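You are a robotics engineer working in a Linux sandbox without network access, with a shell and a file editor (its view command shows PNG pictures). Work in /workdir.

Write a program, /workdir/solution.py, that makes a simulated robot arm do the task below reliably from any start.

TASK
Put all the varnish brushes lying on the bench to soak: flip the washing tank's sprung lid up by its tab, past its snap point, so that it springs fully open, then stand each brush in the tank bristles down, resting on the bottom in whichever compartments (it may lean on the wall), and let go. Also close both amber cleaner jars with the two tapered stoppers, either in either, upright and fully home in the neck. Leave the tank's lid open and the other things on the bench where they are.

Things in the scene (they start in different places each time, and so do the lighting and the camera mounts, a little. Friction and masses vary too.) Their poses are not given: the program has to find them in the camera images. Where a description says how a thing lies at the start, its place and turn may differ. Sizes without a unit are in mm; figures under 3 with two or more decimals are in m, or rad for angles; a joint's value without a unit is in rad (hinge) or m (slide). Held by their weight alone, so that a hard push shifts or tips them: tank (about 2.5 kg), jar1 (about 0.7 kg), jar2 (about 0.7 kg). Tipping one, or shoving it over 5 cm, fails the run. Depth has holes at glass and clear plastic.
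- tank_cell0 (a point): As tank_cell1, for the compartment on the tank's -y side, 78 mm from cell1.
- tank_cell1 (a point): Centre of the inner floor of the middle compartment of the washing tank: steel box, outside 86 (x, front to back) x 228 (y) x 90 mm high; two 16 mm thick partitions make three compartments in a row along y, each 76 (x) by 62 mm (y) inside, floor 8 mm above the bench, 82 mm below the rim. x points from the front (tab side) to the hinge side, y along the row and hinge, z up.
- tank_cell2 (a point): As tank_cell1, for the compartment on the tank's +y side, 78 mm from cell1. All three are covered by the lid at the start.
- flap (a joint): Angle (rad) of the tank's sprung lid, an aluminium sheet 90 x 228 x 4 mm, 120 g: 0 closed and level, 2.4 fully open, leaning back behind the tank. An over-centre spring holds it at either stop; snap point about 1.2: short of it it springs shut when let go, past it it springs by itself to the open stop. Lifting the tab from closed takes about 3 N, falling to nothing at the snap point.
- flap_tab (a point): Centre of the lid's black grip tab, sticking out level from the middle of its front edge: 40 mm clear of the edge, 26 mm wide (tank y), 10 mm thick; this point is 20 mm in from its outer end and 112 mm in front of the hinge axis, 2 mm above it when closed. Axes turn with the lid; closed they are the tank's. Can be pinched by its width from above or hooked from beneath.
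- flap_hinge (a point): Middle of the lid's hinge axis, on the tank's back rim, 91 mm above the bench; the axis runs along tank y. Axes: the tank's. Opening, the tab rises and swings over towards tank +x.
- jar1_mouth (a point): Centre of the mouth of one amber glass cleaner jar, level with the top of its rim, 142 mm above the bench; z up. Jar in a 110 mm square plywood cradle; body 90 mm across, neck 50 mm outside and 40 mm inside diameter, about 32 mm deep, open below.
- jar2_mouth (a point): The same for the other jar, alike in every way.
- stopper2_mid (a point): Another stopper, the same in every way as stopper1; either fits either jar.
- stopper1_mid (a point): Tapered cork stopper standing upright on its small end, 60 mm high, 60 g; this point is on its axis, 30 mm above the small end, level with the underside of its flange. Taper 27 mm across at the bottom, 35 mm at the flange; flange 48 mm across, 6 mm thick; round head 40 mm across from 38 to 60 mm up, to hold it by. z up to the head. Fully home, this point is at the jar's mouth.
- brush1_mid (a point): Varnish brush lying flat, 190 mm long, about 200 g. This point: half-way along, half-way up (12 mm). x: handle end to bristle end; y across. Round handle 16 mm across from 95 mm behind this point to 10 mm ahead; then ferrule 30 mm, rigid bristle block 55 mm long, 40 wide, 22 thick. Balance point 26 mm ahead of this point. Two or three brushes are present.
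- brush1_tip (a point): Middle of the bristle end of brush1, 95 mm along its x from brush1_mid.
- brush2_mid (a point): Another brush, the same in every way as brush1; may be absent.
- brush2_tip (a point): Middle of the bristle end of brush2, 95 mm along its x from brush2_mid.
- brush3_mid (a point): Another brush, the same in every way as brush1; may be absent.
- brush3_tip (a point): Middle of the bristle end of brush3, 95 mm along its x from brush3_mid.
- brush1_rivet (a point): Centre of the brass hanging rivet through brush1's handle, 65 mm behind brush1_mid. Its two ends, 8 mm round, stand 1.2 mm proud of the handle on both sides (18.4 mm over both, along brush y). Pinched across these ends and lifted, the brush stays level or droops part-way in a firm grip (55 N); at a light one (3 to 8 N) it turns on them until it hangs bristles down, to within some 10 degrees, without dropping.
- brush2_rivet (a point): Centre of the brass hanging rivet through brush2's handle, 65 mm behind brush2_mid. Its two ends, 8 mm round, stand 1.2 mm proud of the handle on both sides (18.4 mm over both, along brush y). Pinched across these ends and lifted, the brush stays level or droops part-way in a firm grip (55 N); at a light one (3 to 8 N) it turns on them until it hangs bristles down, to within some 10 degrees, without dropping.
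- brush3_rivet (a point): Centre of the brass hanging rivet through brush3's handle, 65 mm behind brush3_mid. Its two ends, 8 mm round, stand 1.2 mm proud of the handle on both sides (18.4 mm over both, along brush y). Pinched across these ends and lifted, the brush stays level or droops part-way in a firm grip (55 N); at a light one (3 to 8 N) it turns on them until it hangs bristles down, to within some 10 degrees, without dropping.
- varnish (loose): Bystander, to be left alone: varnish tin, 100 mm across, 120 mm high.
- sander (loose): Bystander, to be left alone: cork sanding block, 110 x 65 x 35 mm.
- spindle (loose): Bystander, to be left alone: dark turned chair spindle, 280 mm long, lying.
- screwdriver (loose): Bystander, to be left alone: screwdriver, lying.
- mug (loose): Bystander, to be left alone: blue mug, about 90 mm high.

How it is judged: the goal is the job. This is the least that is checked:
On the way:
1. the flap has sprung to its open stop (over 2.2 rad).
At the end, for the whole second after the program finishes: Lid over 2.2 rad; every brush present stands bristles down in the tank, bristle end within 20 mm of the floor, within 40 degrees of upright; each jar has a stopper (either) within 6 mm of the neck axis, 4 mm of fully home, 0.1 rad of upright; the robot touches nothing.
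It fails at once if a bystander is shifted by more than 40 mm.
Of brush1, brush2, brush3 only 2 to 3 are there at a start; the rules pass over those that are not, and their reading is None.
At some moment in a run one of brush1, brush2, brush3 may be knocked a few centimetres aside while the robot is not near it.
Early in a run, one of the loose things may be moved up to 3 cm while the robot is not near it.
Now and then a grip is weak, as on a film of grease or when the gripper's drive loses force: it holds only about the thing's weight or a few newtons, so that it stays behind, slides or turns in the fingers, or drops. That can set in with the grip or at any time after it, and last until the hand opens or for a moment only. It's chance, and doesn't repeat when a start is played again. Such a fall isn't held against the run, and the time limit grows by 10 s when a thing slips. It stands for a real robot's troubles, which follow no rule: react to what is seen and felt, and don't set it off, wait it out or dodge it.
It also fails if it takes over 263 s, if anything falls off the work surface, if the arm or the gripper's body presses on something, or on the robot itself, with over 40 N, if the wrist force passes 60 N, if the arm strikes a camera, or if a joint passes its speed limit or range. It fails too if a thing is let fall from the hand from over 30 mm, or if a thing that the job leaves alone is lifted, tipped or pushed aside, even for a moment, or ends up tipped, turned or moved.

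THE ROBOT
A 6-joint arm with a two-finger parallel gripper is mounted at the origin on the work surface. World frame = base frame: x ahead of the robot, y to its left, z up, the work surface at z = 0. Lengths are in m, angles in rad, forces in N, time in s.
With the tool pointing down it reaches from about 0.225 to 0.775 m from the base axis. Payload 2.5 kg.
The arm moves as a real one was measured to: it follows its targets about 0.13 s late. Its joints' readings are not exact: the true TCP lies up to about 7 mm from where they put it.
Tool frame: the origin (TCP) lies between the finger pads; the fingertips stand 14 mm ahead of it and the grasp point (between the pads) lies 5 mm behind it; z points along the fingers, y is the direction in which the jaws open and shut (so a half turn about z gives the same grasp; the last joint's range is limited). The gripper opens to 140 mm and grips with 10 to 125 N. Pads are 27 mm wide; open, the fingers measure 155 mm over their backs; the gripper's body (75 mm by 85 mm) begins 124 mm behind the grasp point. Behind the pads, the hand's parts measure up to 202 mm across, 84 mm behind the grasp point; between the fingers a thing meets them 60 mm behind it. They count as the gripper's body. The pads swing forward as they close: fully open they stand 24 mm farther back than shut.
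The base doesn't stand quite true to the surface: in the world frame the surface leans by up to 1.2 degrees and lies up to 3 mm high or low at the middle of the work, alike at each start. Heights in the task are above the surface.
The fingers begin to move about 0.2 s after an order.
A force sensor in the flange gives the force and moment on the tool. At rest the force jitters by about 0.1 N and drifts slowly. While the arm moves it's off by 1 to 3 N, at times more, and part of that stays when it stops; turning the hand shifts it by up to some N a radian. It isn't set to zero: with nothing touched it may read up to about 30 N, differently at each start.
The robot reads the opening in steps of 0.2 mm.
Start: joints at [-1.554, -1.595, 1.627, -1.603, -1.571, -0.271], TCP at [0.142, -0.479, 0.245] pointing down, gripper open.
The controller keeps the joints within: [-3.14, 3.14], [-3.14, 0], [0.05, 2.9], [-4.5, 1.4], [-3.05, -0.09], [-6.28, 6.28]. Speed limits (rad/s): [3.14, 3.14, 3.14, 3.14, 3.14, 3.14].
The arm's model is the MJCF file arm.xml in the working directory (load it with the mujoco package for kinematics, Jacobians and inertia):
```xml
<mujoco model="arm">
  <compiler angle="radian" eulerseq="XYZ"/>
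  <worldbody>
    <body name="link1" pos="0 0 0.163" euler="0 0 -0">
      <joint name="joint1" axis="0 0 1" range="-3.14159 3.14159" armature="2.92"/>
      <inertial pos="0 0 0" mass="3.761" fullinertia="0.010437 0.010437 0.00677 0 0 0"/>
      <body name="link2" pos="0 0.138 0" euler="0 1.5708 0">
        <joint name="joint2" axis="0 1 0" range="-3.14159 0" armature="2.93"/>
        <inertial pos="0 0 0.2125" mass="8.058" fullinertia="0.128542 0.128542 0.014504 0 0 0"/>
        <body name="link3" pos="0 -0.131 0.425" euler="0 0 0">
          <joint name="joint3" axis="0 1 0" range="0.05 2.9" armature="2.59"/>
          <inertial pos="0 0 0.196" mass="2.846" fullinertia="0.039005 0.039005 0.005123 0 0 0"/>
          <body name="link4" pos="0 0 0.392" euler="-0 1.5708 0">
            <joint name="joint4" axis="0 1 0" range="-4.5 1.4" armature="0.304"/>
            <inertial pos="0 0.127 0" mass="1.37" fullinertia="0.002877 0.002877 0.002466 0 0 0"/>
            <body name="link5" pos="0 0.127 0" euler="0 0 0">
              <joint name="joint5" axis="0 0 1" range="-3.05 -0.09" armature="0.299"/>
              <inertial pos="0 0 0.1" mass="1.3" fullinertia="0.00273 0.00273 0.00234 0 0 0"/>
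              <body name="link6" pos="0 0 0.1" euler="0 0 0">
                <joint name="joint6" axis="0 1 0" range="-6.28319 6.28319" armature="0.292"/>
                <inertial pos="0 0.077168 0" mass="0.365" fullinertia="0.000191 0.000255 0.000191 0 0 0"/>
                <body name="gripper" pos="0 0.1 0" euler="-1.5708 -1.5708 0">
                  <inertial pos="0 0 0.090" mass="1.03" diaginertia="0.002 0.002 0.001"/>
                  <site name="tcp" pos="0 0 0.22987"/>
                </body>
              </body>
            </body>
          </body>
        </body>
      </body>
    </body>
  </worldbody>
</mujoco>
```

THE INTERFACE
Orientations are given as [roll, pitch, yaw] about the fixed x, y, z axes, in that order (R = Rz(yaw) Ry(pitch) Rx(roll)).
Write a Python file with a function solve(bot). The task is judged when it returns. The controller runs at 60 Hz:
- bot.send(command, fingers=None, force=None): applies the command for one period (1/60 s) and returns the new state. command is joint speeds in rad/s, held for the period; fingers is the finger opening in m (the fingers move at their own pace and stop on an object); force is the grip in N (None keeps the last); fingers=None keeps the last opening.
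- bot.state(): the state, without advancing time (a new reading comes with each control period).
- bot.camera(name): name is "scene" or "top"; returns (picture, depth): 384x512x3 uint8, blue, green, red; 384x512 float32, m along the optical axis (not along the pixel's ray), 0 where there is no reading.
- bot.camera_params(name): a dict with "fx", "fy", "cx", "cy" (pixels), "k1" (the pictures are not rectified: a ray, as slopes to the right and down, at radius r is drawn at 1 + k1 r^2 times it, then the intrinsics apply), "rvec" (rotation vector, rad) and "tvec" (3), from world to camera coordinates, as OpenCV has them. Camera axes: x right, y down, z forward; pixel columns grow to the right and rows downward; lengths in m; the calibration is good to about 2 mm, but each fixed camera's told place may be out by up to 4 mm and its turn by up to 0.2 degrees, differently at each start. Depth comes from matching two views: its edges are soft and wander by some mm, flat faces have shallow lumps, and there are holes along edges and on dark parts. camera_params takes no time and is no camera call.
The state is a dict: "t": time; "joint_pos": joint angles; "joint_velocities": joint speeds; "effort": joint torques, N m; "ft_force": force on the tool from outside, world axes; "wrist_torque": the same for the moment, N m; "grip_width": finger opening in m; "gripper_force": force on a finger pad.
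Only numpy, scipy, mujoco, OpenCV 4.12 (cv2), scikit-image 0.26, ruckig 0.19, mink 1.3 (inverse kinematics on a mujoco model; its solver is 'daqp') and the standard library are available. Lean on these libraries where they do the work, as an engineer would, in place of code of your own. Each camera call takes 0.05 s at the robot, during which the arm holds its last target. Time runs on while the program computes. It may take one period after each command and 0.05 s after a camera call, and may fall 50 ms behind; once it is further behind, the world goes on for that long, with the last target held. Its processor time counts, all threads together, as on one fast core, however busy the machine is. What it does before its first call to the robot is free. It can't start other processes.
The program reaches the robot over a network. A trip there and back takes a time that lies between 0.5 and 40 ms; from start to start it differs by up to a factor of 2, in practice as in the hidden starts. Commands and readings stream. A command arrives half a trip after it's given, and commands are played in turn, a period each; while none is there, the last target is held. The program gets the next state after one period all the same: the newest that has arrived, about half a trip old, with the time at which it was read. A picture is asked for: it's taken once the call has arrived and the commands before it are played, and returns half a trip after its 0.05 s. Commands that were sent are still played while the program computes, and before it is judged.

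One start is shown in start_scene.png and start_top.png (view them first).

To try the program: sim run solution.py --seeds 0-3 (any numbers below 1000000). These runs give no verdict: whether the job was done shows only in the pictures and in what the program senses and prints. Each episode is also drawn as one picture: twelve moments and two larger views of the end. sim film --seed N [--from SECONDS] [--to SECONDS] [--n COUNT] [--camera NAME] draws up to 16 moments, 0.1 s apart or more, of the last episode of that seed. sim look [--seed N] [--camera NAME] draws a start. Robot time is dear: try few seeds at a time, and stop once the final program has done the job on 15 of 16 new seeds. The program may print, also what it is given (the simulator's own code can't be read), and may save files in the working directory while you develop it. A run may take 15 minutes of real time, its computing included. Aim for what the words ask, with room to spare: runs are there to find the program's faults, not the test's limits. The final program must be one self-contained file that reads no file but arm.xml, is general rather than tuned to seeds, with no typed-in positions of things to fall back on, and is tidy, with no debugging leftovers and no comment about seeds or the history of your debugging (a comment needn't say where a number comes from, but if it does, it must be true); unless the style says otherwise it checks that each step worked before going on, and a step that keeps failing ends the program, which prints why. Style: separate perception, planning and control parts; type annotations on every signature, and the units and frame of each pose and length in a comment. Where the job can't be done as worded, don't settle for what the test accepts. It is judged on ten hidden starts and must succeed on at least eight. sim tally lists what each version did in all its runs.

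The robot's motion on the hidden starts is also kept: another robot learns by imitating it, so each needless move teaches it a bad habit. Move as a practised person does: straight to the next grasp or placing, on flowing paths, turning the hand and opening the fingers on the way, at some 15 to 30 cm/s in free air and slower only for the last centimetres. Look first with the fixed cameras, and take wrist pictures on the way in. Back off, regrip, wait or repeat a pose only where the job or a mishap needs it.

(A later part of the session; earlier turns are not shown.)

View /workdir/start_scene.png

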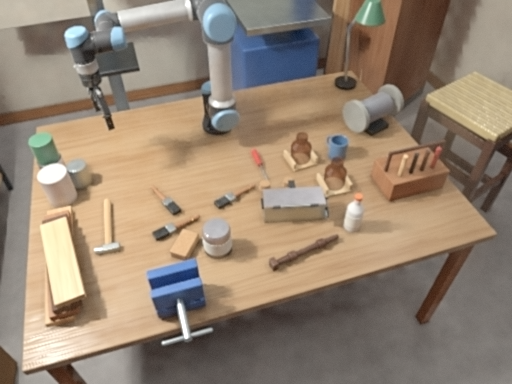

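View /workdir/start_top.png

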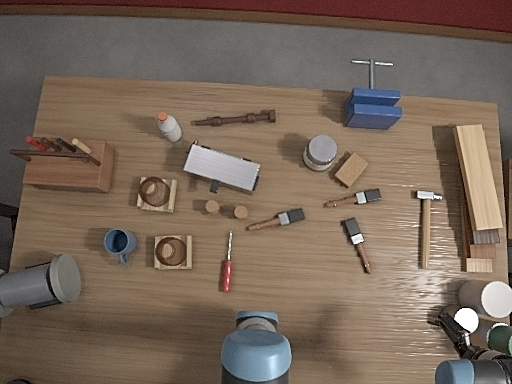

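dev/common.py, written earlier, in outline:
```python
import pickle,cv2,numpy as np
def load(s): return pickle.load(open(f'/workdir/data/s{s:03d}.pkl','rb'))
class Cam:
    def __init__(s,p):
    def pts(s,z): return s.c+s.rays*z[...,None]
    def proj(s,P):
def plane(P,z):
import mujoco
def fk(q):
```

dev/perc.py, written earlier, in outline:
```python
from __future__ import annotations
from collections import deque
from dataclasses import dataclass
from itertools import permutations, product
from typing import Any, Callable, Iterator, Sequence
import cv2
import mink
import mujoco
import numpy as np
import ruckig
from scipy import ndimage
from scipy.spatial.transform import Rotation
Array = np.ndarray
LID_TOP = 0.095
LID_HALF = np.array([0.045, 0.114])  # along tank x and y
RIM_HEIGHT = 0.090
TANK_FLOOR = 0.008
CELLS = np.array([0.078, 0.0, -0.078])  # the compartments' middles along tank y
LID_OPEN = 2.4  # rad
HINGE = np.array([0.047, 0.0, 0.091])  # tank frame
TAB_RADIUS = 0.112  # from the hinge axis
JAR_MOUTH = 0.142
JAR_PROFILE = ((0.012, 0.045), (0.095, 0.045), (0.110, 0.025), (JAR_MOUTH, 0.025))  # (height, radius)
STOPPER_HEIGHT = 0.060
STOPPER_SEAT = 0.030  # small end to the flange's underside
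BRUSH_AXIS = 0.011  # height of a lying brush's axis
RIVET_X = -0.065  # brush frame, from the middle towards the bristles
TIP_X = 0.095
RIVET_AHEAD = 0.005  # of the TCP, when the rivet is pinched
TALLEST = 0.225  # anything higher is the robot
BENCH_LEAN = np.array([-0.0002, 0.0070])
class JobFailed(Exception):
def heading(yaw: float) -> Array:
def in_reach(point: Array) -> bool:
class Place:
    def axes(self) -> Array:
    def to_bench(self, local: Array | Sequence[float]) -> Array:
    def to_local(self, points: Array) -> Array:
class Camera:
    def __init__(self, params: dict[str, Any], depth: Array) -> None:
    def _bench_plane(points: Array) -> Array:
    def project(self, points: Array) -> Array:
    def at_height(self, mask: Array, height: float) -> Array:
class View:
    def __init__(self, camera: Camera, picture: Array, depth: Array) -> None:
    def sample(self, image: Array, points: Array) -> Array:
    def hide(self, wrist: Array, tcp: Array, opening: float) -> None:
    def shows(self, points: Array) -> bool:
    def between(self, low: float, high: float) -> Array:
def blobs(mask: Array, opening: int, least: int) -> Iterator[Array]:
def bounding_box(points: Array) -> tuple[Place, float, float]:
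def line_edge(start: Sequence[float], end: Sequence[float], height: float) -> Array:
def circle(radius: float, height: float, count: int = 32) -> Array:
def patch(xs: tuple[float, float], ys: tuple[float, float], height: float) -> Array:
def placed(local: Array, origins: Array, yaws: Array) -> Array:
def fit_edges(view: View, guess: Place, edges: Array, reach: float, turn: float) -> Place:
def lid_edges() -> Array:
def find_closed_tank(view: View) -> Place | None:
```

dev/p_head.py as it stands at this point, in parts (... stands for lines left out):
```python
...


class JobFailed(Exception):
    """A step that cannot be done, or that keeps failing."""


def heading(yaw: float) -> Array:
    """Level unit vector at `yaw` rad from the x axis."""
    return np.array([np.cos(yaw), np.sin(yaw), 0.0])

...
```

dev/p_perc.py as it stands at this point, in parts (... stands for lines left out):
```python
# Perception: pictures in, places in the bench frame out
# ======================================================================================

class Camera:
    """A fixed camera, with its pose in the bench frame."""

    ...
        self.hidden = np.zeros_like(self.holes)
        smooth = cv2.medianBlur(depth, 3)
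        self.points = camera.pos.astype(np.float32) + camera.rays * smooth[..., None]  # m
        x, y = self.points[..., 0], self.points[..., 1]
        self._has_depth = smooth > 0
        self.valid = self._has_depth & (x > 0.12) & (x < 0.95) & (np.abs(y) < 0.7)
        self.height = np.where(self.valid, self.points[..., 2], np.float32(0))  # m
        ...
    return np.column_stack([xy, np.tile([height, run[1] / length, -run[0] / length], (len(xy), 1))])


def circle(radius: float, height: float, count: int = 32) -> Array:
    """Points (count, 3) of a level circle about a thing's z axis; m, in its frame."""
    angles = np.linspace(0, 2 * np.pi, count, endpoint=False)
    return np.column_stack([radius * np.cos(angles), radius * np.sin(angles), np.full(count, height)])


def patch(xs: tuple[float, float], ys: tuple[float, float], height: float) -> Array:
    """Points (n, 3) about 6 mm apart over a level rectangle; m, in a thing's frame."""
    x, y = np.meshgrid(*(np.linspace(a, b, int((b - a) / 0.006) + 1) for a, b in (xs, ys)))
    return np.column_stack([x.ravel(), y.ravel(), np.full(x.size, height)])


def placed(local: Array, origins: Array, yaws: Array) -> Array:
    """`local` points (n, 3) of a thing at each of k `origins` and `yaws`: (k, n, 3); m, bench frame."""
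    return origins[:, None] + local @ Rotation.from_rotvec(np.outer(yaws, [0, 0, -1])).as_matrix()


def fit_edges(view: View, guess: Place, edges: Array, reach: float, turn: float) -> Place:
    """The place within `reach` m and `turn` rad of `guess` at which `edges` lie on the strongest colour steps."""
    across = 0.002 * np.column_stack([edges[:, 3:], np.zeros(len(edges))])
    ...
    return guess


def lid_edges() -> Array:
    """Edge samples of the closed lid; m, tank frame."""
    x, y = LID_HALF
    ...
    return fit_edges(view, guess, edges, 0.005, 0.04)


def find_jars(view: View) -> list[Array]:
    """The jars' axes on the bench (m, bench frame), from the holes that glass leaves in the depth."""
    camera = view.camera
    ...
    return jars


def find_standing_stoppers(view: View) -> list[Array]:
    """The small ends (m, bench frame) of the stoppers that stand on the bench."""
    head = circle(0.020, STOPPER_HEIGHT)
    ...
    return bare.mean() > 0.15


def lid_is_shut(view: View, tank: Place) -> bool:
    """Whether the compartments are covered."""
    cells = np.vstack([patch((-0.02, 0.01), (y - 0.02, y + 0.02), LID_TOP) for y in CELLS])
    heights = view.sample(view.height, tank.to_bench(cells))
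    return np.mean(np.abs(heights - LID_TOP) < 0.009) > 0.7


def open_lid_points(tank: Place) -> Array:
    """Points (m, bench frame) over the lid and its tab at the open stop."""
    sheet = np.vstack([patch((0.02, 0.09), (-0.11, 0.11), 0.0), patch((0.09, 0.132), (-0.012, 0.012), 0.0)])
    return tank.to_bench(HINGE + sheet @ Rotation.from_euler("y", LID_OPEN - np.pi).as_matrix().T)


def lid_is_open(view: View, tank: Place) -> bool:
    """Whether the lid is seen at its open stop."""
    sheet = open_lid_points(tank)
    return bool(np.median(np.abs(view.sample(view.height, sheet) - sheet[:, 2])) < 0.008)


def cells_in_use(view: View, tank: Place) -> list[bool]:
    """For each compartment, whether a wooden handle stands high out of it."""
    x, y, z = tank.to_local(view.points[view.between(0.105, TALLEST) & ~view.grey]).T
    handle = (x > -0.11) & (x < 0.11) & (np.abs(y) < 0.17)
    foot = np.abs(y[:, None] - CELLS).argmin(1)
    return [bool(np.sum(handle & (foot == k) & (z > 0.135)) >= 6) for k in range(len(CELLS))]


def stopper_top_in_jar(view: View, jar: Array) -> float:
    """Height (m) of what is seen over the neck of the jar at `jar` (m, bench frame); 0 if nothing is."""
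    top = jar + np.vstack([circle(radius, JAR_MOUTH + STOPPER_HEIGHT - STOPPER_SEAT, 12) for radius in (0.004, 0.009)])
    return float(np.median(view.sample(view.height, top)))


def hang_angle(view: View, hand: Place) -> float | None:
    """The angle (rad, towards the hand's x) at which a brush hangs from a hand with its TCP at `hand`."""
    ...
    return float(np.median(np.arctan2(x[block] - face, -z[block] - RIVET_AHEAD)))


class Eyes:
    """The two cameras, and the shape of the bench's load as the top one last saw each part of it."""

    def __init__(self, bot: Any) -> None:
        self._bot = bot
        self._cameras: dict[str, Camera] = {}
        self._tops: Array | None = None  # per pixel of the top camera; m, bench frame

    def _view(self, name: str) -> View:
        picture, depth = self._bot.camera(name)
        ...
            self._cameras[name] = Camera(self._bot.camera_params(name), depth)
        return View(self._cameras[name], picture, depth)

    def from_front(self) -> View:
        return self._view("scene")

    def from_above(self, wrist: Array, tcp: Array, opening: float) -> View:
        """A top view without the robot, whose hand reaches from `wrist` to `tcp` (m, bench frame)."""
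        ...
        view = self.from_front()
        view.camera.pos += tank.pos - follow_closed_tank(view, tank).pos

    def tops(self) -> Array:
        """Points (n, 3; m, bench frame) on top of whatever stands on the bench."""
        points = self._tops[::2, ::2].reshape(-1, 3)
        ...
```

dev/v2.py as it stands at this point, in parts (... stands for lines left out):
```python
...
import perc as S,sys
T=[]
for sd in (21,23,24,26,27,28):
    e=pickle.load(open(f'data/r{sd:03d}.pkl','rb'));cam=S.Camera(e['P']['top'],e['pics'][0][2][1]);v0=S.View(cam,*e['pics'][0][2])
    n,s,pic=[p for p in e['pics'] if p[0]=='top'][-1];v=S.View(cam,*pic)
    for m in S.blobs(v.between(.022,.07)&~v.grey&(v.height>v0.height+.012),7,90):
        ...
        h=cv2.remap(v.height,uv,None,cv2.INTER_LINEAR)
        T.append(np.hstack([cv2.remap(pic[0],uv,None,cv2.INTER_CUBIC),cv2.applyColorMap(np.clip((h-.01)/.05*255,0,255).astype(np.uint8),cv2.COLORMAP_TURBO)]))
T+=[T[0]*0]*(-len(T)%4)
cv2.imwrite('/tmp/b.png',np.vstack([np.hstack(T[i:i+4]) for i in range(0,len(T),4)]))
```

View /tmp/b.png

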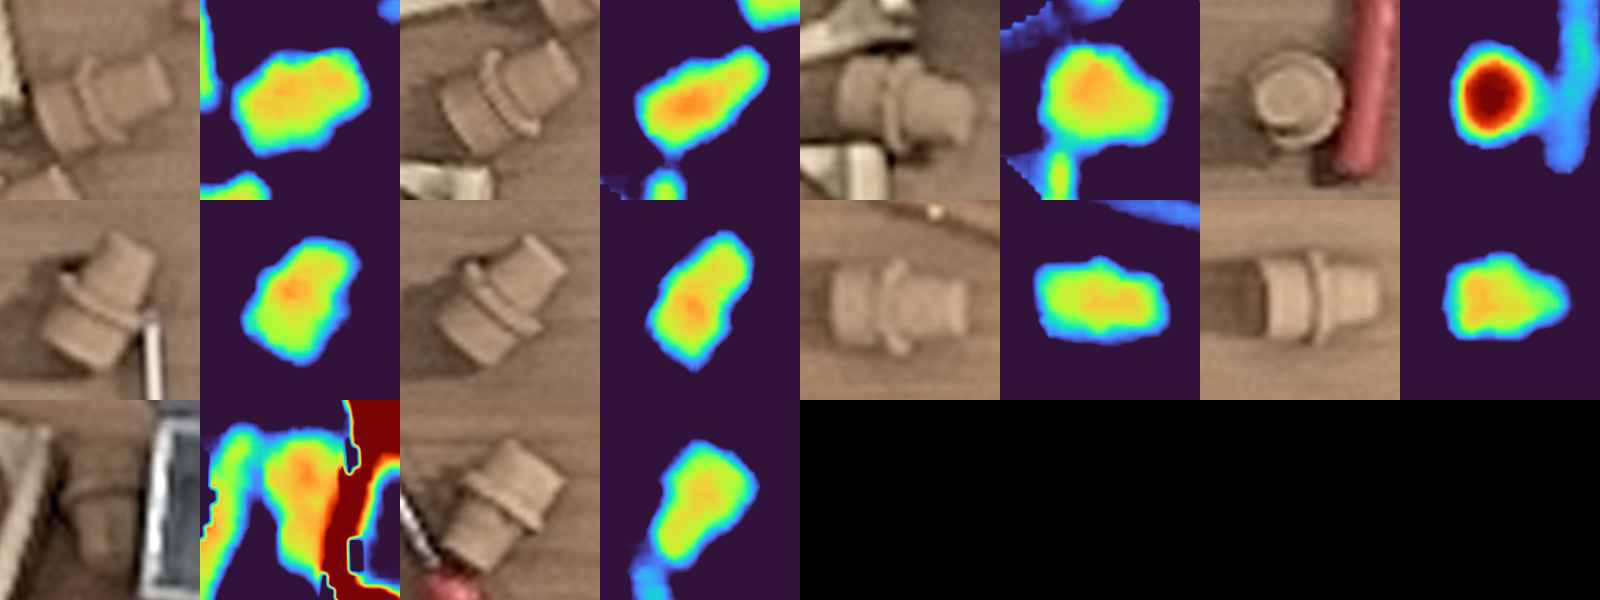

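```bash
cd /workdir; mkdir -p dev/old; cp dev/p_*.py dev/old/
cat > dev/p_head.py <<'E'
"""Open the washing tank, stand the brushes in it, and close the two jars.

Units are m, rad, N and s throughout. Two frames are used:

* world frame: the robot's base frame, in which the cameras' poses and the arm's model are given.
* bench frame: the world frame levelled, so that z is the height above the bench. Everything
  that is seen or planned is in this frame.

The file has four parts: perception, planning, control, and the job that ties them together.
"""
from __future__ import annotations

from collections import deque
from dataclasses import dataclass, replace
from itertools import permutations, product
from typing import Any, Callable, Iterable, Iterator, Sequence

import cv2
import mink
import mujoco
import numpy as np
import ruckig
from scipy import ndimage
from scipy.spatial.transform import Rotation

Array = np.ndarray
DOWN = np.array([0.0, 0.0, -1.0])

# The tank; m, in the tank frame: origin on the bench under its middle, x towards the hinge.
LID_TOP = 0.095
LID_HALF = (0.045, 0.114)  # along x and y
RIM_HEIGHT = 0.090
TANK_FLOOR = 0.008
CELLS = np.array([0.078, 0.0, -0.078])  # y of the compartments' middles
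HINGE = np.array([0.047, 0.0, 0.091])
TAB_RADIUS = 0.112  # from the hinge axis to the tab's middle
LID_OPEN = 2.4  # rad

# A jar; m, heights above the bench.
JAR_MOUTH = 0.142
JAR_PROFILE = ((0.012, 0.045), (0.095, 0.045), (0.110, 0.025), (JAR_MOUTH, 0.025))  # (height, radius)

# A stopper and a brush; m, back along the axis from the tip (the small end, the bristles' end).
STOPPER_SEAT = 0.030  # the flange's underside
STOPPER_LENGTH = 0.060
BRUSH_BLOCK = 0.085  # bristles and ferrule
BRUSH_RIVET = 0.160
BRUSH_LENGTH = 0.190
BRUSH_HALF_THICK = 0.011  # across the block

# The bench's lean in the world frame (dz/dx, dz/dy), averaged over many depth pictures.
BENCH_LEAN = np.array([-0.0002, 0.0070])


class JobFailed(Exception):
    """A step that cannot be done, or that keeps failing."""


def heading(yaw: float) -> Array:
    """Level unit vector at `yaw` rad from the x axis."""
    return np.array([np.cos(yaw), np.sin(yaw), 0.0])


def bearing(vector: Array) -> float:
    """The angle (rad) of `vector` about z from the x axis."""
    return float(np.arctan2(vector[1], vector[0]))


def circle(radius: float, height: float, count: int = 32) -> Array:
    """Points (count, 3) of a level circle about a thing's z axis; m, in its frame."""
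    angles = np.linspace(0, 2 * np.pi, count, endpoint=False)
    return np.column_stack([radius * np.cos(angles), radius * np.sin(angles), np.full(count, height)])


def patch(xs: tuple[float, float], ys: tuple[float, float], height: float) -> Array:
    """Points (n, 3) about 6 mm apart over a level rectangle; m, in a thing's frame."""
    x, y = np.meshgrid(*(np.linspace(a, b, int((b - a) / 0.006) + 1) for a, b in (xs, ys)))
    return np.column_stack([x.ravel(), y.ravel(), np.full(x.size, height)])


@dataclass(frozen=True, eq=False)
class Place:
    """An upright frame: origin `pos` (m, bench frame), turned by `yaw` (rad) about z."""

    pos: Array
    yaw: float = 0.0

    @property
    def axes(self) -> Array:
        """Its axes, as columns, in the bench frame."""
        return np.column_stack([heading(self.yaw), heading(self.yaw + np.pi / 2), -DOWN])

    def to_bench(self, local: Array | Sequence[float]) -> Array:
        """Points (..., 3) in m, from this frame to the bench frame."""
        return self.pos + np.asarray(local) @ self.axes.T

    def to_local(self, points: Array) -> Array:
        """Points (..., 3) in m, from the bench frame to this frame."""
        return (points - self.pos) @ self.axes


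@dataclass(frozen=True, eq=False)
class Thing:
    """A brush or a stopper: its `tip` (m, bench frame), the end that has to go down, and its unit `axis` towards it.

    `ready` says that it is as it was at the start: a brush with its rivet level, a stopper standing on its tip.
    """

    tip: Array
    axis: Array
    length: float  # m
    ready: bool = True

    def at(self, back: float | Array) -> Array:
        """The points (m, bench frame) on the axis `back` m from the tip."""
        return self.tip - np.multiply.outer(back, self.axis)

    def outline(self) -> Array:
        """Points (m, bench frame) round about it."""
        return (self.at(np.linspace(0, self.length, 5))[:, None] + circle(0.018, 0.0, 6)).reshape(-1, 3)

    def covers(self, points: Array) -> Array:
        """Which of `points` (n, 3; m, bench frame), being on top of things, are on this one or its blurred edge."""
        backs = np.linspace(0, self.length, 20)
        radii = np.where(backs < BRUSH_BLOCK, 0.031, 0.018)
        return (np.linalg.norm(points[:, None, :2] - self.at(backs)[:, :2], axis=2) < radii).any(1) \
            & (points[:, 2] < self.at(backs)[:, 2].max() + 0.035)


def open_lid_points(tank: Place) -> Array:
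    """Points (m, bench frame) over the lid and its tab at the open stop."""
    sheet = np.vstack([patch((0.02, 0.09), (-0.11, 0.11), 0.0), patch((0.09, 0.132), (-0.012, 0.012), 0.0)])
    return tank.to_bench(HINGE + Rotation.from_euler("y", LID_OPEN - np.pi).apply(sheet))

E
python - <<'E'
s=open('/workdir/dev/old/p_perc.py').read()
def cut(a,b): return s[s.index(a):s.index(b)]
out=s[:s.index('class Camera')].rstrip()+"\n\nTALLEST = 0.225  # m; anything higher above the bench is the robot\n\n\n"+cut('class Camera','def circle')+cut('def placed','def find_jars')
out=out.replace('''        x, y = self.points[..., 0], self.points[..., 1]
''','''        x, y = self.points[..., 0], self.points[..., 1]
''')
out+='''def lid_is_shut(view: View, tank: Place) -> bool:
    """Whether the compartments are covered."""
    cells = np.vstack([patch((-0.02, 0.01), (y - 0.02, y + 0.02), LID_TOP) for y in CELLS])
    return bool(np.mean(np.abs(view.sample(view.height, tank.to_bench(cells)) - LID_TOP) < 0.009) > 0.7)


def lid_is_open(view: View, tank: Place) -> bool:
    """Whether the lid is seen at its open stop."""
    sheet = open_lid_points(tank)
    return bool(np.median(np.abs(view.sample(view.height, sheet) - sheet[:, 2])) < 0.008)


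def cells_in_use(view: View, tank: Place) -> list[bool]:
    """For each compartment, whether a wooden handle rises steeply out of it."""
    used = [False] * len(CELLS)
    for mask in blobs(view.between(0.105, TALLEST) & ~view.grey, 1, 12):
        points = tank.to_local(view.points[mask])
        points = points[np.argsort(points[:, 2])]
        end = points[-5:].mean(0)
        base = points[np.argsort(np.abs(points[:, 0]))[:len(points) // 2]].mean(0)
        cell = int(np.argmin(np.abs(base[1] - CELLS)))
        if abs(base[0]) < 0.09 and abs(base[1]) < 0.16: DBG.append((cell, base.round(3), end.round(3), len(points)))  # DBG
        if abs(base[0]) < 0.07 and abs(base[1] - CELLS[cell]) < 0.045 and end[2] > 0.145 and abs(end[0]) < 0.1:
            used[cell] = True
    return used


def in_reach(point: Array) -> bool:
    """Whether the hand, pointing down, can get to `point` (m, bench frame)."""
    return bool(0.225 < np.hypot(point[0], point[1]) < 0.775)


'''+cut('def find_jars','def find_standing_stoppers')+'''def jar_is_closed(view: View, jar: Array) -> bool:
    """Whether a stopper's top is seen at its seated height over the jar at `jar` (m, bench frame)."""
    seated = JAR_MOUTH + STOPPER_LENGTH - STOPPER_SEAT
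    top = jar + np.vstack([circle(radius, seated, 12) for radius in (0.004, 0.009)])
    return bool(abs(np.median(view.sample(view.height, top)) - seated) < 0.008)


def find_upright_stoppers(view: View) -> list[Thing]:
    """The stoppers that stand on the bench, on either end."""
    stoppers = []
    for mask in blobs(view.between(STOPPER_LENGTH - 0.009, STOPPER_LENGTH + 0.010) & ~view.grey, 5, 25):
        points = view.camera.at_height(mask, STOPPER_LENGTH)
        guess = Place(points.mean(0) * [1, 1, 0])
        _, length, width = bounding_box(points)
        around = view.sample(view.height, guess.to_bench(circle(0.034, 0.03)))
        if length > 0.050 or width < 0.012 or np.median(around) > 0.025 or not in_reach(guess.pos):
            continue
        head_up = length + width > 0.052
        DBG.append(('st', round(length, 3), round(width, 3), mask.sum(), guess.pos.round(2)))  # DBG
        rings = ((0.020, STOPPER_LENGTH), (0.024, 0.036)) if head_up else ((0.0135, STOPPER_LENGTH), (0.024, 0.030))
        edges = np.vstack([np.column_stack([circle(r, height), circle(1.0, 0.0)[:, :2]]) for r, height in rings])
        foot = fit_edges(view, guess, edges, 0.004, 0.0).pos
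        stoppers.append(Thing(foot, DOWN, STOPPER_LENGTH) if head_up
                        else Thing(foot - STOPPER_LENGTH * DOWN, -DOWN, STOPPER_LENGTH, ready=False))
    return stoppers


def find_lying_stoppers(view: View, fresh: Array) -> list[Thing]:
    """The stoppers that lie on the bench, among the `fresh` pixels."""
    # Outline about the stopper's middle, x towards the tip.
    edges = np.vstack([line_edge((0.030, -0.012), (0.030, 0.012), 0.008), line_edge((-0.030, -0.018), (-0.030, 0.018), 0.008)]
                      + [line_edge((a, side * ra), (b, side * rb), 0.0) for side in (-1, 1)
                         for a, ra, b, rb in ((0.003, 0.0171, 0.029, 0.0136), (-0.029, 0.020, -0.009, 0.020),
                                              (-0.006, 0.024, 0.0, 0.024))])
    inside = np.vstack([patch((-0.026, -0.001), (-0.016, 0.016), 0.01), patch((0.005, 0.026), (-0.01, 0.01), 0.01)])
    outside = np.vstack([patch((0.008, 0.030), (y, y), 0.0) for y in (-0.022, 0.022)])
    stoppers = []
    for mask in blobs(fresh & view.between(0.026, 0.056), 7, 90):
        points = view.camera.at_height(mask, 0.034)
        box, length, width = bounding_box(points)
        if not (0.04 < length < 0.08 and 0.022 < width < 0.06 and in_reach(box.pos)):
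            continue
        middle = np.array([*points.mean(0)[:2], 0.024])
        fits = [fit_edges(view, Place(middle - 0.003 * -heading(yaw), yaw), edges, 0.003, 0.15)
                for yaw in np.radians(np.arange(0, 360, 20))]

        def merit(fit: Place) -> float:
            bulk = [np.minimum(view.sample(view.height, fit.to_bench(part)), 0.035).mean() for part in (inside, outside)]
            return edge_strength(view, edges, fit.pos[None], np.array([fit.yaw]))[0] * (bulk[0] - 0.5 * bulk[1])

        best = max(fits, key=merit)
        DBG.append(('lying', length, width, sorted([(round(merit(f) * 10), round(np.degrees(f.yaw))) for f in fits])[-5:]))  # DBG
        stoppers.append(Thing(best.to_bench([0.030, 0, 0]), heading(best.yaw), STOPPER_LENGTH, ready=False))
    return stoppers


def find_flat_brushes(view: View) -> list[Thing]:
    """The brushes that lie flat on the bench."""
    # Parts about the middle of the grey block, x towards the tip.
    to_tip = 0.044
    ferrule = patch((-0.035, -0.017), (-0.012, 0.012), BRUSH_HALF_THICK)
    bristles = patch((-0.003, 0.037), (-0.012, 0.012), BRUSH_HALF_THICK)
    handle = patch((-0.136, -0.051), (-0.006, 0.006), 0.008)
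    turns = np.radians(np.r_[-12:13, 168:193])
    low = cv2.dilate(view.between(0.012, 0.036).view(np.uint8), np.ones((5, 5))).astype(bool)
    brushes = []
    for mask in blobs(low & (view.height < 0.036) & view.grey, 5, 130):
        points = view.camera.at_height(mask, BRUSH_HALF_THICK + 0.007)
        spread, directions = np.linalg.eigh(np.cov(points[:, :2].T))
        width, length = np.sqrt(12 * spread)
        yaws = bearing(directions[:, 1]) + turns
        middles = np.tile([*points.mean(0)[:2], BRUSH_HALF_THICK], (len(yaws), 1))
        heights = view.sample(view.height, placed(handle, middles, yaws))
        ridge = np.minimum(heights, 0.022).mean(1)
        shine = (view.sample(view.light, placed(ferrule, middles, yaws)).mean(1)
                 / view.sample(view.light, placed(bristles, middles, yaws)).mean(1))
        best = np.argmax(ridge * (shine > 1))
        if (0.068 < length < 0.10 and 0.028 < width < 0.05 and shine[best] > 1.25
                and ridge[best] > 0.009 and np.percentile(heights[best], 90) < 0.025):
            # The handle's ridge and the block's outline each give a heading; take one in between.
            axis = heading(yaws[best] - 0.4 * ((turns[best] + np.pi / 2) % np.pi - np.pi / 2))
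            brushes.append(Thing(middles[best] + to_tip * axis, axis, BRUSH_LENGTH))
    return brushes


def find_stray_brush(view: View, fresh: Array) -> Thing | None:
    """A brush on its side, propped up or on top of something: a straight run of `fresh` handle, ferrule, bristles."""
    crest = cv2.dilate(view.height, np.ones((5, 5)))
    joints = cv2.dilate(fresh.view(np.uint8), np.ones((3, 3))).astype(bool) & view.grey & (view.height > 0.012)
    if not joints.any():
        return None
    rays = view.camera.rays[joints].astype(float)
    seeds = view.camera.pos + rays * ((crest[joints] - view.camera.pos[2]) / rays[:, 2])[:, None]
    seeds = seeds[::len(seeds) // 200 + 1]
    origins, yaws = np.repeat(seeds, 90, axis=0), np.tile(np.radians(np.arange(0, 360, 4)), len(seeds))

    # Parts about the joint of handle and ferrule, x towards the tip; short, to allow for a slope.
    handle = patch((-0.078, -0.004), (-0.004, 0.004), 0.0)
    score = view.sample(fresh.astype(np.float32), placed(handle, origins, yaws)).mean(1)
    origins, yaws, score = origins[score > 0.7], yaws[score > 0.7], score[score > 0.7]
    if not len(score):
        return None
    ferrule, bristles = patch((0.003, 0.021), (-0.007, 0.007), 0.0), patch((0.036, 0.066), (-0.007, 0.007), 0.0)
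    score += view.sample(view.grey.astype(np.float32), placed(np.vstack([ferrule, bristles]), origins, yaws)).mean(1)
    bright, dark = (view.sample(view.light, placed(part, origins, yaws)).mean(1) for part in (ferrule, bristles))
    score += 0.5 * np.clip(bright / dark - 1, -1, 1)
    spine = patch((-0.078, 0.066), (0.0, 0.0), 0.0)
    heights = view.sample(crest, placed(spine, origins, yaws))
    line = np.polyfit(spine[:, 0], heights.T, 1)
    score -= np.abs(heights - np.outer(line[0], spine[:, 0]) - line[1][:, None]).mean(1) / 0.02
    DBG.append(('stray', score.max()))  # DBG
    if score.max() < 1.7:
        return None

    best = np.argmax(score)
    alike = (score > score[best] - 0.06) & (np.linalg.norm(origins - origins[best], axis=1) < 0.015)
    frame = Place(origins[alike].mean(0), float(np.angle(np.exp(1j * yaws[alike]).sum())))
    tops = view.sample(crest, frame.to_bench(spine))
    on_block = spine[:, 0] > 0
    slope, level, step = np.linalg.lstsq(np.column_stack([spine[:, 0], np.ones(len(spine)), on_block]), tops, rcond=None)[0]
    rays = frame.to_bench([[0.0, 0, 0], [-0.07, 0, 0]]) - view.camera.pos
    heights = np.maximum(level + slope * np.array([0.0, -0.07]) - 0.007, BRUSH_HALF_THICK)
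    joint, behind = view.camera.pos + rays * ((heights - view.camera.pos[2]) / rays[:, 2])[:, None]
    axis = (joint - behind) / np.linalg.norm(joint - behind)
    flanks = np.vstack([patch((0.01, 0.06), (y, y), 0.0) for y in (-0.015, 0.015)])
    wide = view.sample(view.grey.astype(np.float32), frame.to_bench(flanks)).mean() > 0.7
    DBG.append((slope, level, step, wide))  # DBG
    return Thing(joint + BRUSH_BLOCK * axis, axis, BRUSH_LENGTH, ready=bool(wide and step < 0.009))


def brush_has_moved(view: View, brush: Thing) -> bool:
    """Whether `view` shows bare bench where the grey block of `brush` should be."""
    sideways = np.outer(np.linspace(-1, 1, 5), heading(bearing(brush.axis) + np.pi / 2)) * (0.012 if brush.ready else 0.004)
    block = (brush.at(np.linspace(0.007, BRUSH_BLOCK - 0.008, 12))[:, None] + sideways - 0.008 * DOWN).reshape(-1, 3)
    bare = (view.sample(view.warmth, block) > 0.7 * view.bench_warmth) & (view.sample(view.height, block) < 0.03)
    return bool(bare.mean() > 0.15)


def hang_angle(view: View, pivot: Place) -> float | None:
    """The angle (rad from plumb, towards x of `pivot`) at which a brush hangs from its rivet at `pivot`."""
    x, y, z = pivot.to_local(view.points[view.valid & view.grey]).T
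    block = (np.abs(x) < 0.07) & (np.abs(y) < 0.016) & (z < -0.080) & (z > -0.140)
    if block.sum() < 15:
        return None
    face = BRUSH_HALF_THICK * np.sign(pivot.to_local(view.camera.pos)[0])
    return float(np.median(np.arctan2(x[block] - face, -z[block])))


'''+s[s.index('class Eyes'):]
out=out.replace(cut('def fit_edges','def lid_edges'),'''def edge_strength(view: View, edges: Array, origins: Array, yaws: Array) -> Array:
    """The colour step summed over `edges`, for a thing at each of `origins` (m, bench frame) and `yaws` (rad)."""
    across = 0.002 * np.column_stack([edges[:, 3:], np.zeros(len(edges))])
    sides = np.vstack([edges[:, :3] + across, edges[:, :3] - across])
    outer, inner = np.split(view.sample(view.colour, placed(sides, origins, yaws)), 2, axis=1)
    return np.linalg.norm(outer - inner, axis=2).sum(1)


def fit_edges(view: View, guess: Place, edges: Array, reach: float, turn: float) -> Place:
    """The place, about `reach` m and `turn` rad from `guess` at most, that puts `edges` on the strongest colour steps."""
    steps = np.linspace(-1, 1, 5)
    grid = np.stack(np.meshgrid(steps, steps, steps if turn else [0.0]), -1).reshape(-1, 3)
    for scale in (1.0, 0.45, 0.2, 0.09):
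        origins = guess.pos + grid * [reach, reach, 0] * scale
        yaws = guess.yaw + grid[:, 2] * turn * scale
        best = np.argmax(edge_strength(view, edges, origins, yaws))
        guess = Place(origins[best], yaws[best])
    return guess


''').replace("middle - 0.003 * -heading(yaw)","middle + 0.003 * heading(yaw)")
out=out.replace('''        self._tops: Array | None = None  # per pixel of the top camera; m, bench frame
''','''        self._tops: Array | None = None  # a point per pixel of the top camera; m, bench frame
        self._scenery: Array | None = None  # per pixel, the height (m) of the wood that is no part of the job
''').replace('''    def from_front(self) -> View:
''','''    def from_front(self) -> View:
        """A view from the scene camera."""
''').replace('''    def tops(self)''','''    def note_scenery(self, view: View, things: Sequence[Thing]) -> None:
        """Remember what top view `view` shows apart from `things`."""
        raised = (view.height > 0.004) & ~view.grey
        points = view.points[raised]
        self._scenery = np.zeros_like(view.height)
        self._scenery[raised] = points[:, 2] * ~np.any([thing.covers(points) for thing in things], axis=0)

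    def fresh(self, view: View) -> Array:
        """Mask of the wood and cork in top view `view` that rises above the scenery."""
        return (view.height > self._scenery + 0.009) & ~view.grey

    def tops(self)''')
out+="DBG = []  # DBG\n"
open('/workdir/dev/p_perc.py','w').write(out)
E
cat dev/p_head.py dev/p_perc.py > dev/perc.py
cat > dev/v2.py <<'E'
from common import *
import perc as S,sys,time
np.set_printoptions(suppress=True,linewidth=200)
T=[]
for sd in (20,21,23,24,25,26,27,28):
    e=pickle.load(open(f'data/r{sd:03d}.pkl','rb'));cam=S.Camera(e['P']['top'],e['pics'][0][2][1]);v0=S.View(cam,*e['pics'][0][2])
    tk=S.find_closed_tank(v0);ey=S.Eyes(None);t0=time.process_time();ey.note_scenery(v0,S.find_flat_brushes(v0)+S.find_upright_stoppers(v0));t1=time.process_time()
    n,s,pic=[p for p in e['pics'] if p[0]=='top'][-1];v=S.View(cam,*pic);p,r=fk(s['joint_pos']);v.hide(p-.33*r[:,2],p,.06)
    S.DBG.clear();fr=ey.fresh(v);B=[b for b in S.find_flat_brushes(v) if abs(tk.to_local(b.at(.04))[0])>.04 or abs(tk.to_local(b.at(.04))[1])>.11];St=S.find_upright_stoppers(v)+S.find_lying_stoppers(v,fr)
    t2=time.process_time()
    for k in range(3):
        f=fr.copy();P=v.points[f];f[f]=~np.any([b.covers(P) for b in B] or [np.zeros(len(P),bool)],0)
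        b=S.find_stray_brush(v,f)
        if b is None: break
        B.append(b);print('  stray',b)
    print(sd,round(t1-t0,3),round(time.process_time()-t2,3),S.cells_in_use(v,tk),*S.DBG,sep='\n    ')
    im=cv2.resize(pic[0],None,fx=4,fy=4,interpolation=cv2.INTER_CUBIC)
    for t in B+St:
        a,b=((cam.project(t.at(np.array([t.length,0])))+.5)*4).astype(int);cv2.arrowedLine(im,a,b,(0,255,0) if t.ready else (255,0,255),1,cv2.LINE_AA)
    T.append(im[560:1160,520:1480])
cv2.imwrite('/tmp/b.png',np.vstack([np.hstack(T[i:i+2]) for i in range(0,len(T),2)]))
print('initial')
for s in range(20):
    d=load(s);v=S.View(S.Camera(d['top_p'],d['top'][0][1]),*d['top'][0]);S.DBG.clear();print(s,len(S.find_flat_brushes(v)),[t.ready for t in S.find_upright_stoppers(v)],[x[1:4] for x in S.DBG])
for sd in range(5,17):
    e=pickle.load(open(f'data/r{sd:03d}.pkl','rb'));cam=S.Camera(e['P']['top'],e['pics'][0][2][1]);tk=S.find_closed_tank(S.View(cam,*e['pics'][0][2]))
    n,s,pic=[p for p in e['pics'] if p[0]=='top'][-1];v=S.View(cam,*pic);S.DBG.clear();print(sd,S.cells_in_use(v,tk),[(x[0],x[1][:2].tolist(),x[2].tolist(),x[3]) for x in S.DBG])
E
python dev/v2.py 2>&1 | sed 's/np.float64//g;s/np.int64//g'
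```

View /tmp/b.png

```text
  stray Thing(tip=array([ 0.5141838 , -0.06538207,  0.0742788 ]), axis=array([-0.21449251, -0.91971778,  0.32880414]), length=0.19, ready=True)
20
    0.056
    0.115
    [False, False, False]
    ('st', 0.033, 0.026, (74), array([0.51, 0.04, 0.  ]))
    ('st', 0.036, 0.031, (99), array([0.42, 0.12, 0.  ]))
    ('stray', np.float32(1.8586704))
    ((0.3518151434568259), (0.05333045197220951), (-0.038060294488110616), np.True_)
  stray Thing(tip=array([ 0.6077004 , -0.02357888,  0.05551716]), axis=array([-0.22039623, -0.97102665, -0.09237291]), length=0.19, ready=True)
21
    0.064
    0.101
    [False, False, False]
    ('lying', 0.05724522843956947, 0.038057878613471985, [(325, 108), (329, 121), (331, 307), (352, 288), (406, 291)])
    ('lying', 0.05422376096248627, 0.03054184280335903, [(287, 172), (291, 108), (470, 295), (504, 305), (537, 299)])
    ('stray', np.float32(1.8980923))
    ((-0.09209225097527869), (0.07036885886811295), (-0.002385982861503576), np.True_)
  stray Thing(tip=array([0.66114374, 0.08216793, 0.10868269]), axis=array([-0.12425755, -0.98409817,  0.12692857]), length=0.19, ready=True)
23
    0.049
    0.085
    [False, False, False]
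    ('st', 0.027, 0.023, (56), array([0.36, 0.22, 0.  ]))
    ('lying', 0.05159218609333038, 0.04292650148272514, [(471, 213), (472, 65), (714, 268), (746, 256), (747, 255)])
    ('stray', np.float32(2.3394656))
    ((0.13234417981062122), (0.10489376151790986), (0.0007889795188720767), np.True_)
24
    0.058
    0.041
    [False, False, True]
    ('lying', 0.052917368710041046, 0.034378718584775925, [(531, 188), (553, 190), (561, -9), (681, 331), (684, 331)])
    ('lying', 0.05521955341100693, 0.032020922750234604, [(459, 149), (460, 149), (469, 325), (493, 315), (532, 320)])
    ('stray', np.float32(0.18151543))
    (2, array([-0.044, -0.062,  0.118]), array([-0.074, -0.061,  0.158]), 65)
25
    0.065
    0.044
    [False, False, False]
    ('st', 0.033, 0.029, (95), array([0.48, 0.04, 0.  ]))
    ('st', 0.036, 0.026, (82), array([ 0.42, -0.07,  0.  ]))
    ('stray', np.float32(1.0472791))
  stray Thing(tip=array([ 0.67661246, -0.0301804 ,  0.11041872]), axis=array([0.2764993 , 0.95433004, 0.11314728]), length=0.19, ready=True)
26
    0.056
    0.077
    [False, False, False]
    ('lying', 0.05405712500214577, 0.03366955369710922, [(270, 255), (278, 75), (278, 80), (340, 267), (343, 269)])
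    ('lying', 0.04188388213515282, 0.03960973396897316, [(275, 286), (281, 108), (285, 107), (425, 274), (426, 273)])
    ('stray', np.float32(2.3106995))
    ((0.11637326616507289), (0.1078012047134913), (0.0003340194622675508), np.True_)
    (2, array([-0.003, -0.114,  0.108]), array([-0.004, -0.114,  0.109]), 16)
  stray Thing(tip=array([ 0.63284654, -0.22232337,  0.01648316]), axis=array([-0.65027031, -0.75904046,  0.03171904]), length=0.19, ready=False)
  stray Thing(tip=array([ 0.54911181, -0.01714617,  0.03111688]), axis=array([ 0.29731998, -0.95211069,  0.07131662]), length=0.19, ready=False)
27
    0.067
    0.132
    [False, False, False]
    ('lying', 0.060270365327596664, 0.02908160164952278, [(603, 85), (605, 86), (607, 172), (611, 3), (947, 185)])
    ('lying', 0.04978276044130325, 0.03438131511211395, [(490, 311), (491, 311), (552, 135), (794, 148), (795, 148)])
    ('stray', np.float32(2.1600094))
    ((0.032095370861964276), (0.0207870464026928), (0.0001126885032042563), np.False_)
    ('stray', np.float32(1.9578953))
    ((0.07254479978329081), (0.032054965352782856), (0.007654229155144638), np.False_)
    ('stray', np.float32(1.3434492))
  stray Thing(tip=array([ 0.43688105, -0.1626063 ,  0.00723163]), axis=array([-0.29180608, -0.87594728, -0.38414265]), length=0.19, ready=False)
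28
    0.068
    0.08
    [False, False, False]
    ('st', 0.036, 0.019, (61), array([ 0.48, -0.  ,  0.  ]))
    ('st', 0.032, 0.026, (74), array([0.42, 0.17, 0.  ]))
    ('stray', np.float32(2.358651))
    ((-0.419607494408504), (0.04688375188467597), (0.010288505265728052), np.True_)
initial
0 2 [True, True] [(0.033, 0.026, (81)), (0.031, 0.03, (85))]
1 2 [True, True] [(0.035, 0.033, (93)), (0.032, 0.029, (81))]
2 2 [True, True] [(0.036, 0.032, (103)), (0.03, 0.029, (81))]
3 3 [True, True] [(0.033, 0.031, (86)), (0.032, 0.029, (85))]
4 3 [True, True] [(0.032, 0.028, (76)), (0.036, 0.036, (110))]
5 3 [True, True] [(0.034, 0.032, (98)), (0.036, 0.031, (102))]
6 3 [True, True] [(0.039, 0.029, (98)), (0.032, 0.029, (84))]
7 2 [True, True] [(0.032, 0.031, (92)), (0.032, 0.029, (86))]
8 2 [True, True] [(0.035, 0.032, (98)), (0.035, 0.035, (108))]
9 3 [True, True] [(0.035, 0.024, (67)), (0.033, 0.03, (83))]
10 2 [True, True] [(0.032, 0.028, (79)), (0.034, 0.032, (92))]
11 3 [False, True] [(0.027, 0.023, (55)), (0.034, 0.028, (81))]
12 2 [True, True] [(0.036, 0.033, (102)), (0.033, 0.029, (89))]
13 3 [True, True] [(0.04, 0.03, (97)), (0.034, 0.027, (78))]
14 3 [True, True] [(0.036, 0.026, (87)), (0.032, 0.029, (89))]
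15 3 [True, True] [(0.036, 0.029, (90)), (0.039, 0.039, (136))]
16 3 [True, True] [(0.034, 0.026, (76)), (0.03, 0.023, (63))]
17 2 [True, True] [(0.033, 0.029, (81)), (0.029, 0.026, (70))]
18 3 [True, False] [(0.033, 0.03, (85)), (0.025, 0.025, (62))]
19 3 [True, True] [(0.03, 0.03, (83)), (0.04, 0.03, (105))]
5 [True, True, True] [(0, [0.004, 0.075], [0.01, 0.076, 0.187], 53), (2, [0.006, -0.074], [0.01, -0.076, 0.192], 32), (1, [0.001, 0.001], [0.007, 0.001, 0.186], 45)]
6 [True, True, True] [(0, [0.006, 0.09], [0.011, 0.092, 0.19], 46), (1, [0.001, 0.007], [0.006, 0.007, 0.19], 45), (2, [-0.002, -0.072], [-0.002, -0.071, 0.179], 42)]
7 [True, True, False] [(1, [0.007, 0.0], [0.012, -0.003, 0.185], 56), (0, [-0.017, 0.067], [-0.016, 0.065, 0.191], 54)]
8 [True, True, False] [(1, [-0.0, -0.001], [0.004, -0.001, 0.188], 37), (0, [0.0, 0.084], [0.005, 0.088, 0.188], 45)]
9 [True, True, True] [(1, [0.002, 0.003], [0.008, 0.004, 0.191], 62), (0, [0.001, 0.08], [0.006, 0.077, 0.186], 75), (2, [-0.017, -0.073], [-0.016, -0.074, 0.19], 45)]
10 [True, True, False] [(0, [0.058, 0.075], [0.087, 0.071, 0.16], 128), (1, [-0.0, -0.006], [0.005, -0.003, 0.184], 43)]
11 [True, True, True] [(0, [0.0, 0.08], [0.004, 0.08, 0.193], 61), (1, [0.018, 0.008], [0.02, 0.013, 0.189], 37), (2, [-0.001, -0.075], [-0.002, -0.075, 0.19], 43)]
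12 [True, True, False] [(1, [0.002, -0.0], [0.01, -0.0, 0.183], 61), (0, [-0.036, 0.081], [-0.068, 0.084, 0.153], 52)]
13 [True, True, True] [(0, [0.008, 0.079], [0.012, 0.08, 0.184], 53), (1, [0.016, 0.002], [0.022, 0.002, 0.184], 50), (2, [0.015, -0.07], [0.021, -0.069, 0.19], 62)]
14 [True, True, True] [(1, [-0.0, 0.01], [0.001, 0.009, 0.188], 40), (0, [0.004, 0.085], [0.01, 0.086, 0.185], 52), (2, [-0.044, -0.064], [-0.079, -0.065, 0.158], 59)]
15 [True, True, True] [(0, [0.008, 0.078], [0.01, 0.078, 0.189], 44), (1, [0.009, 0.003], [0.012, 0.003, 0.186], 51), (2, [-0.046, -0.078], [-0.068, -0.079, 0.153], 78)]
16 [True, True, True] [(0, [-0.002, 0.103], [-0.001, 0.105, 0.187], 50), (1, [-0.001, 0.028], [-0.002, 0.027, 0.188], 71), (2, [0.004, -0.049], [0.009, -0.049, 0.192], 59)]
```

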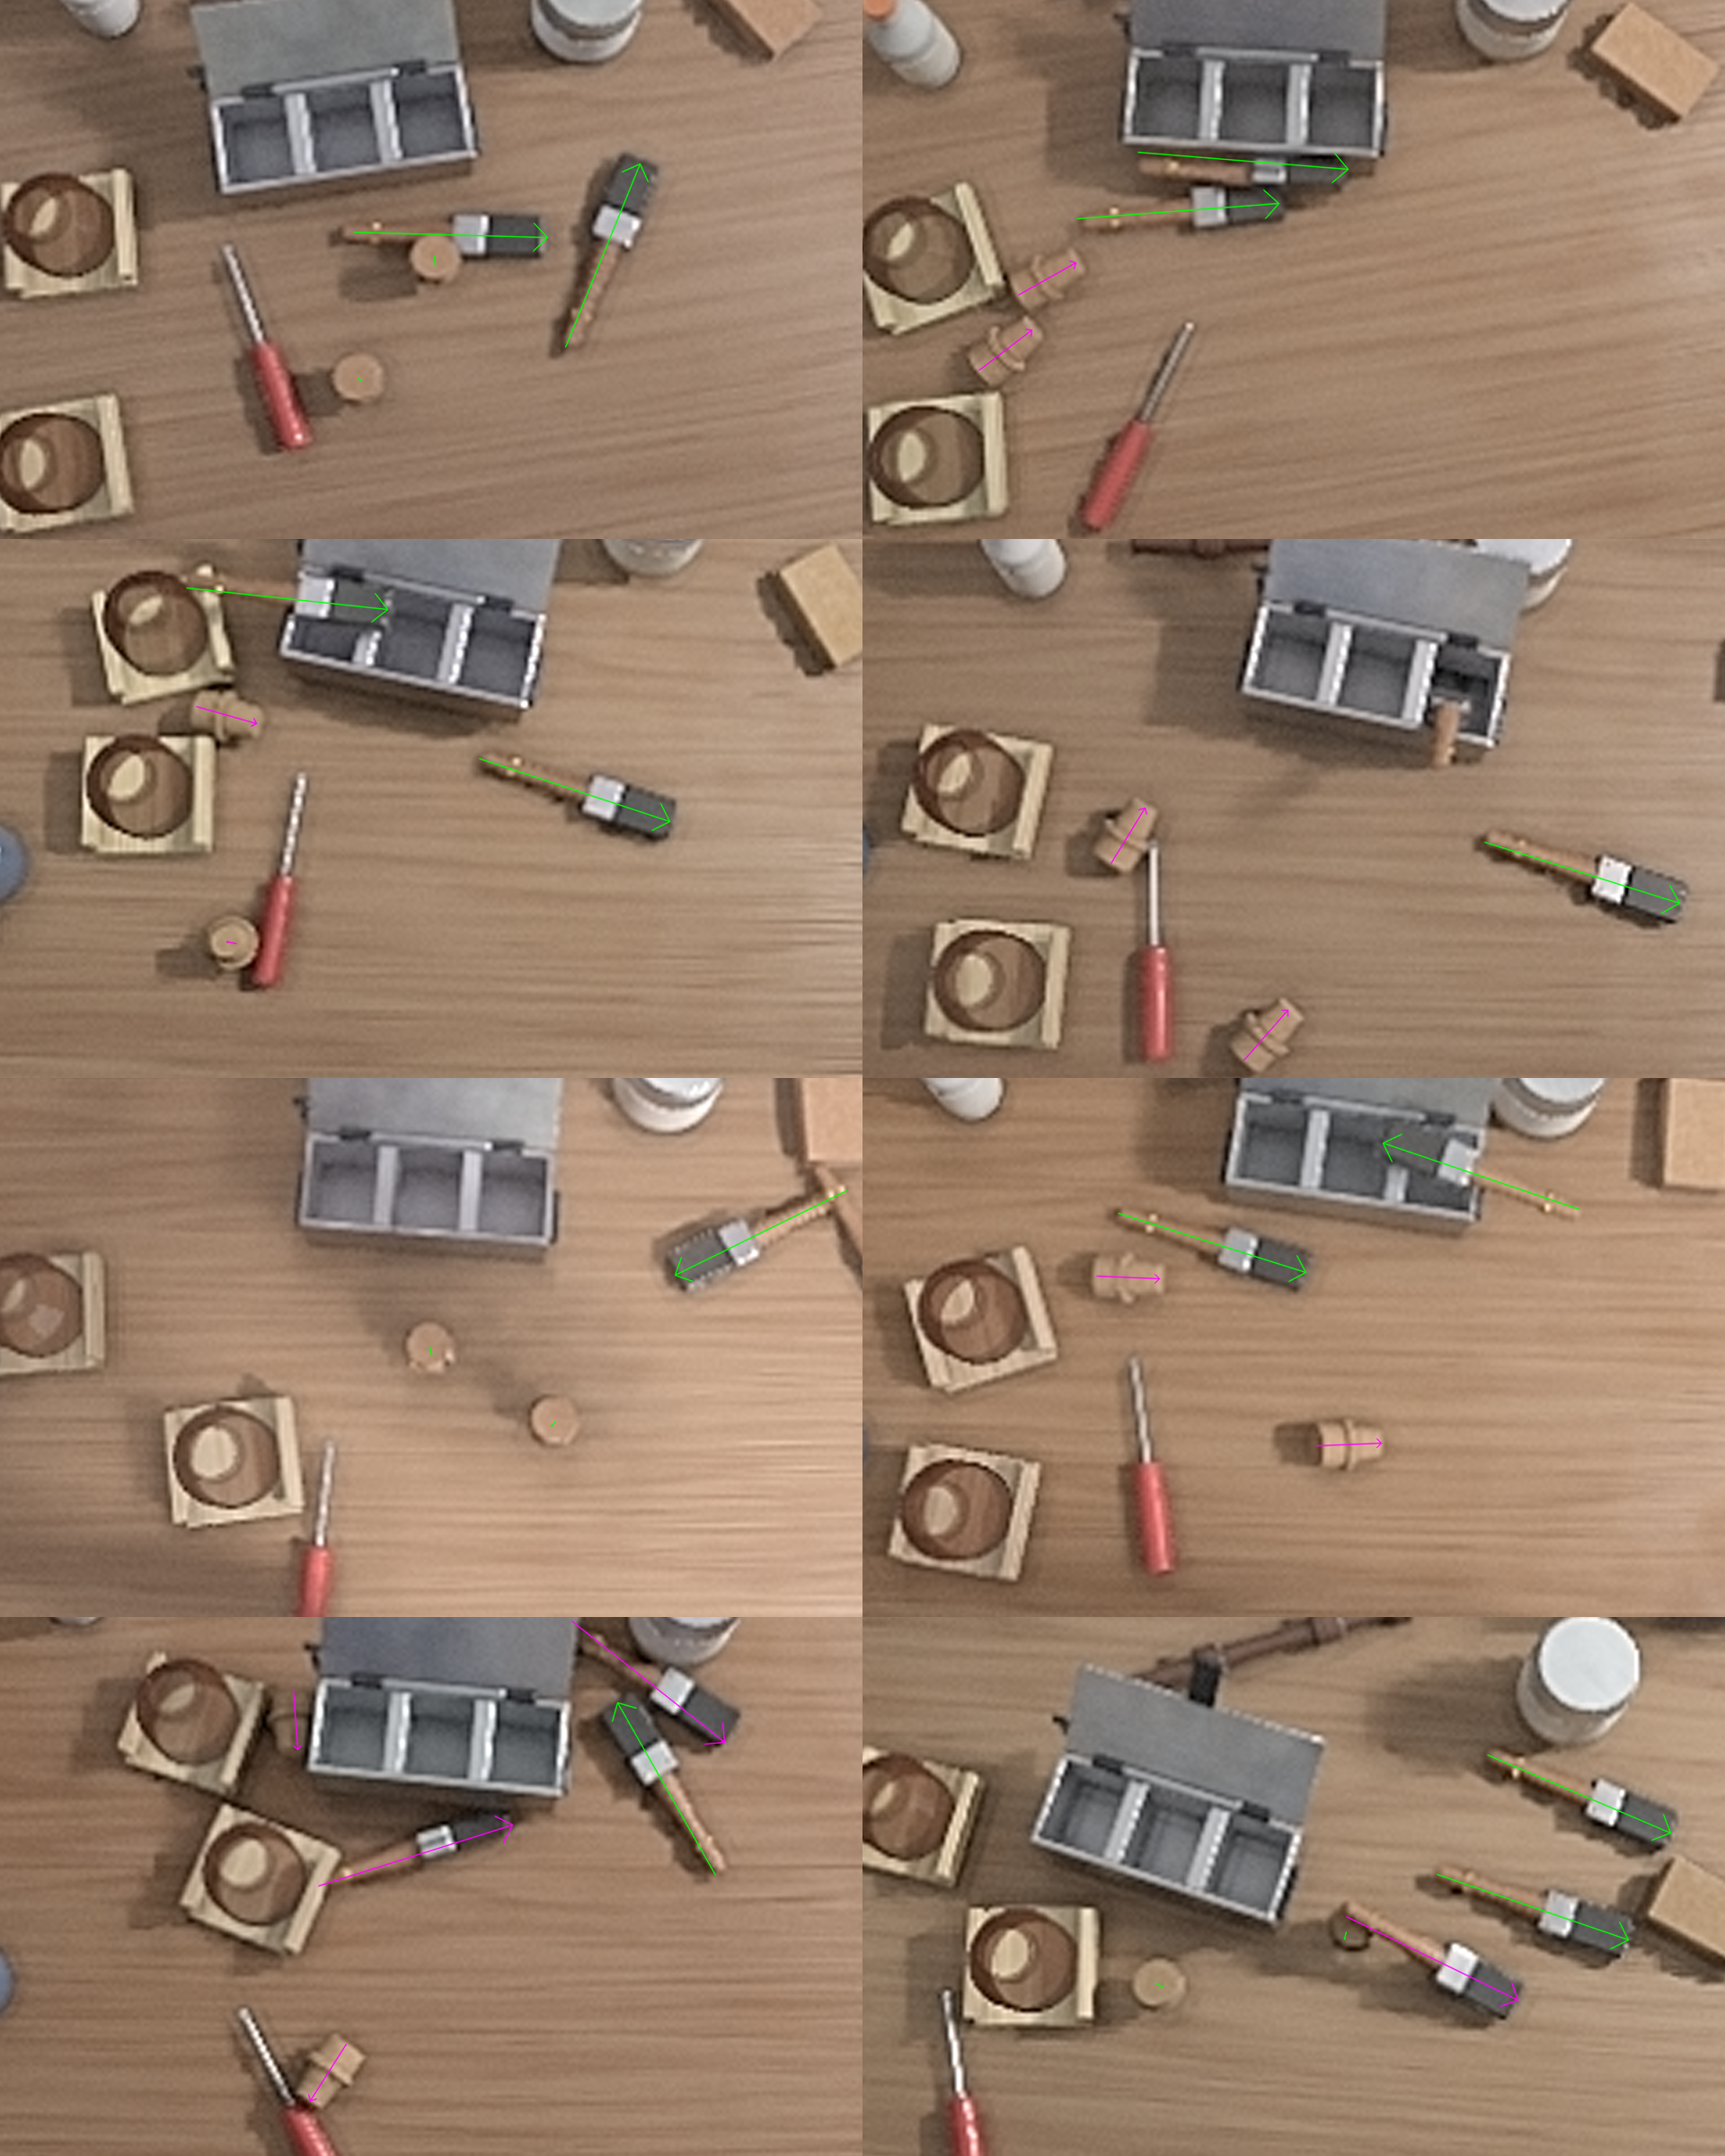

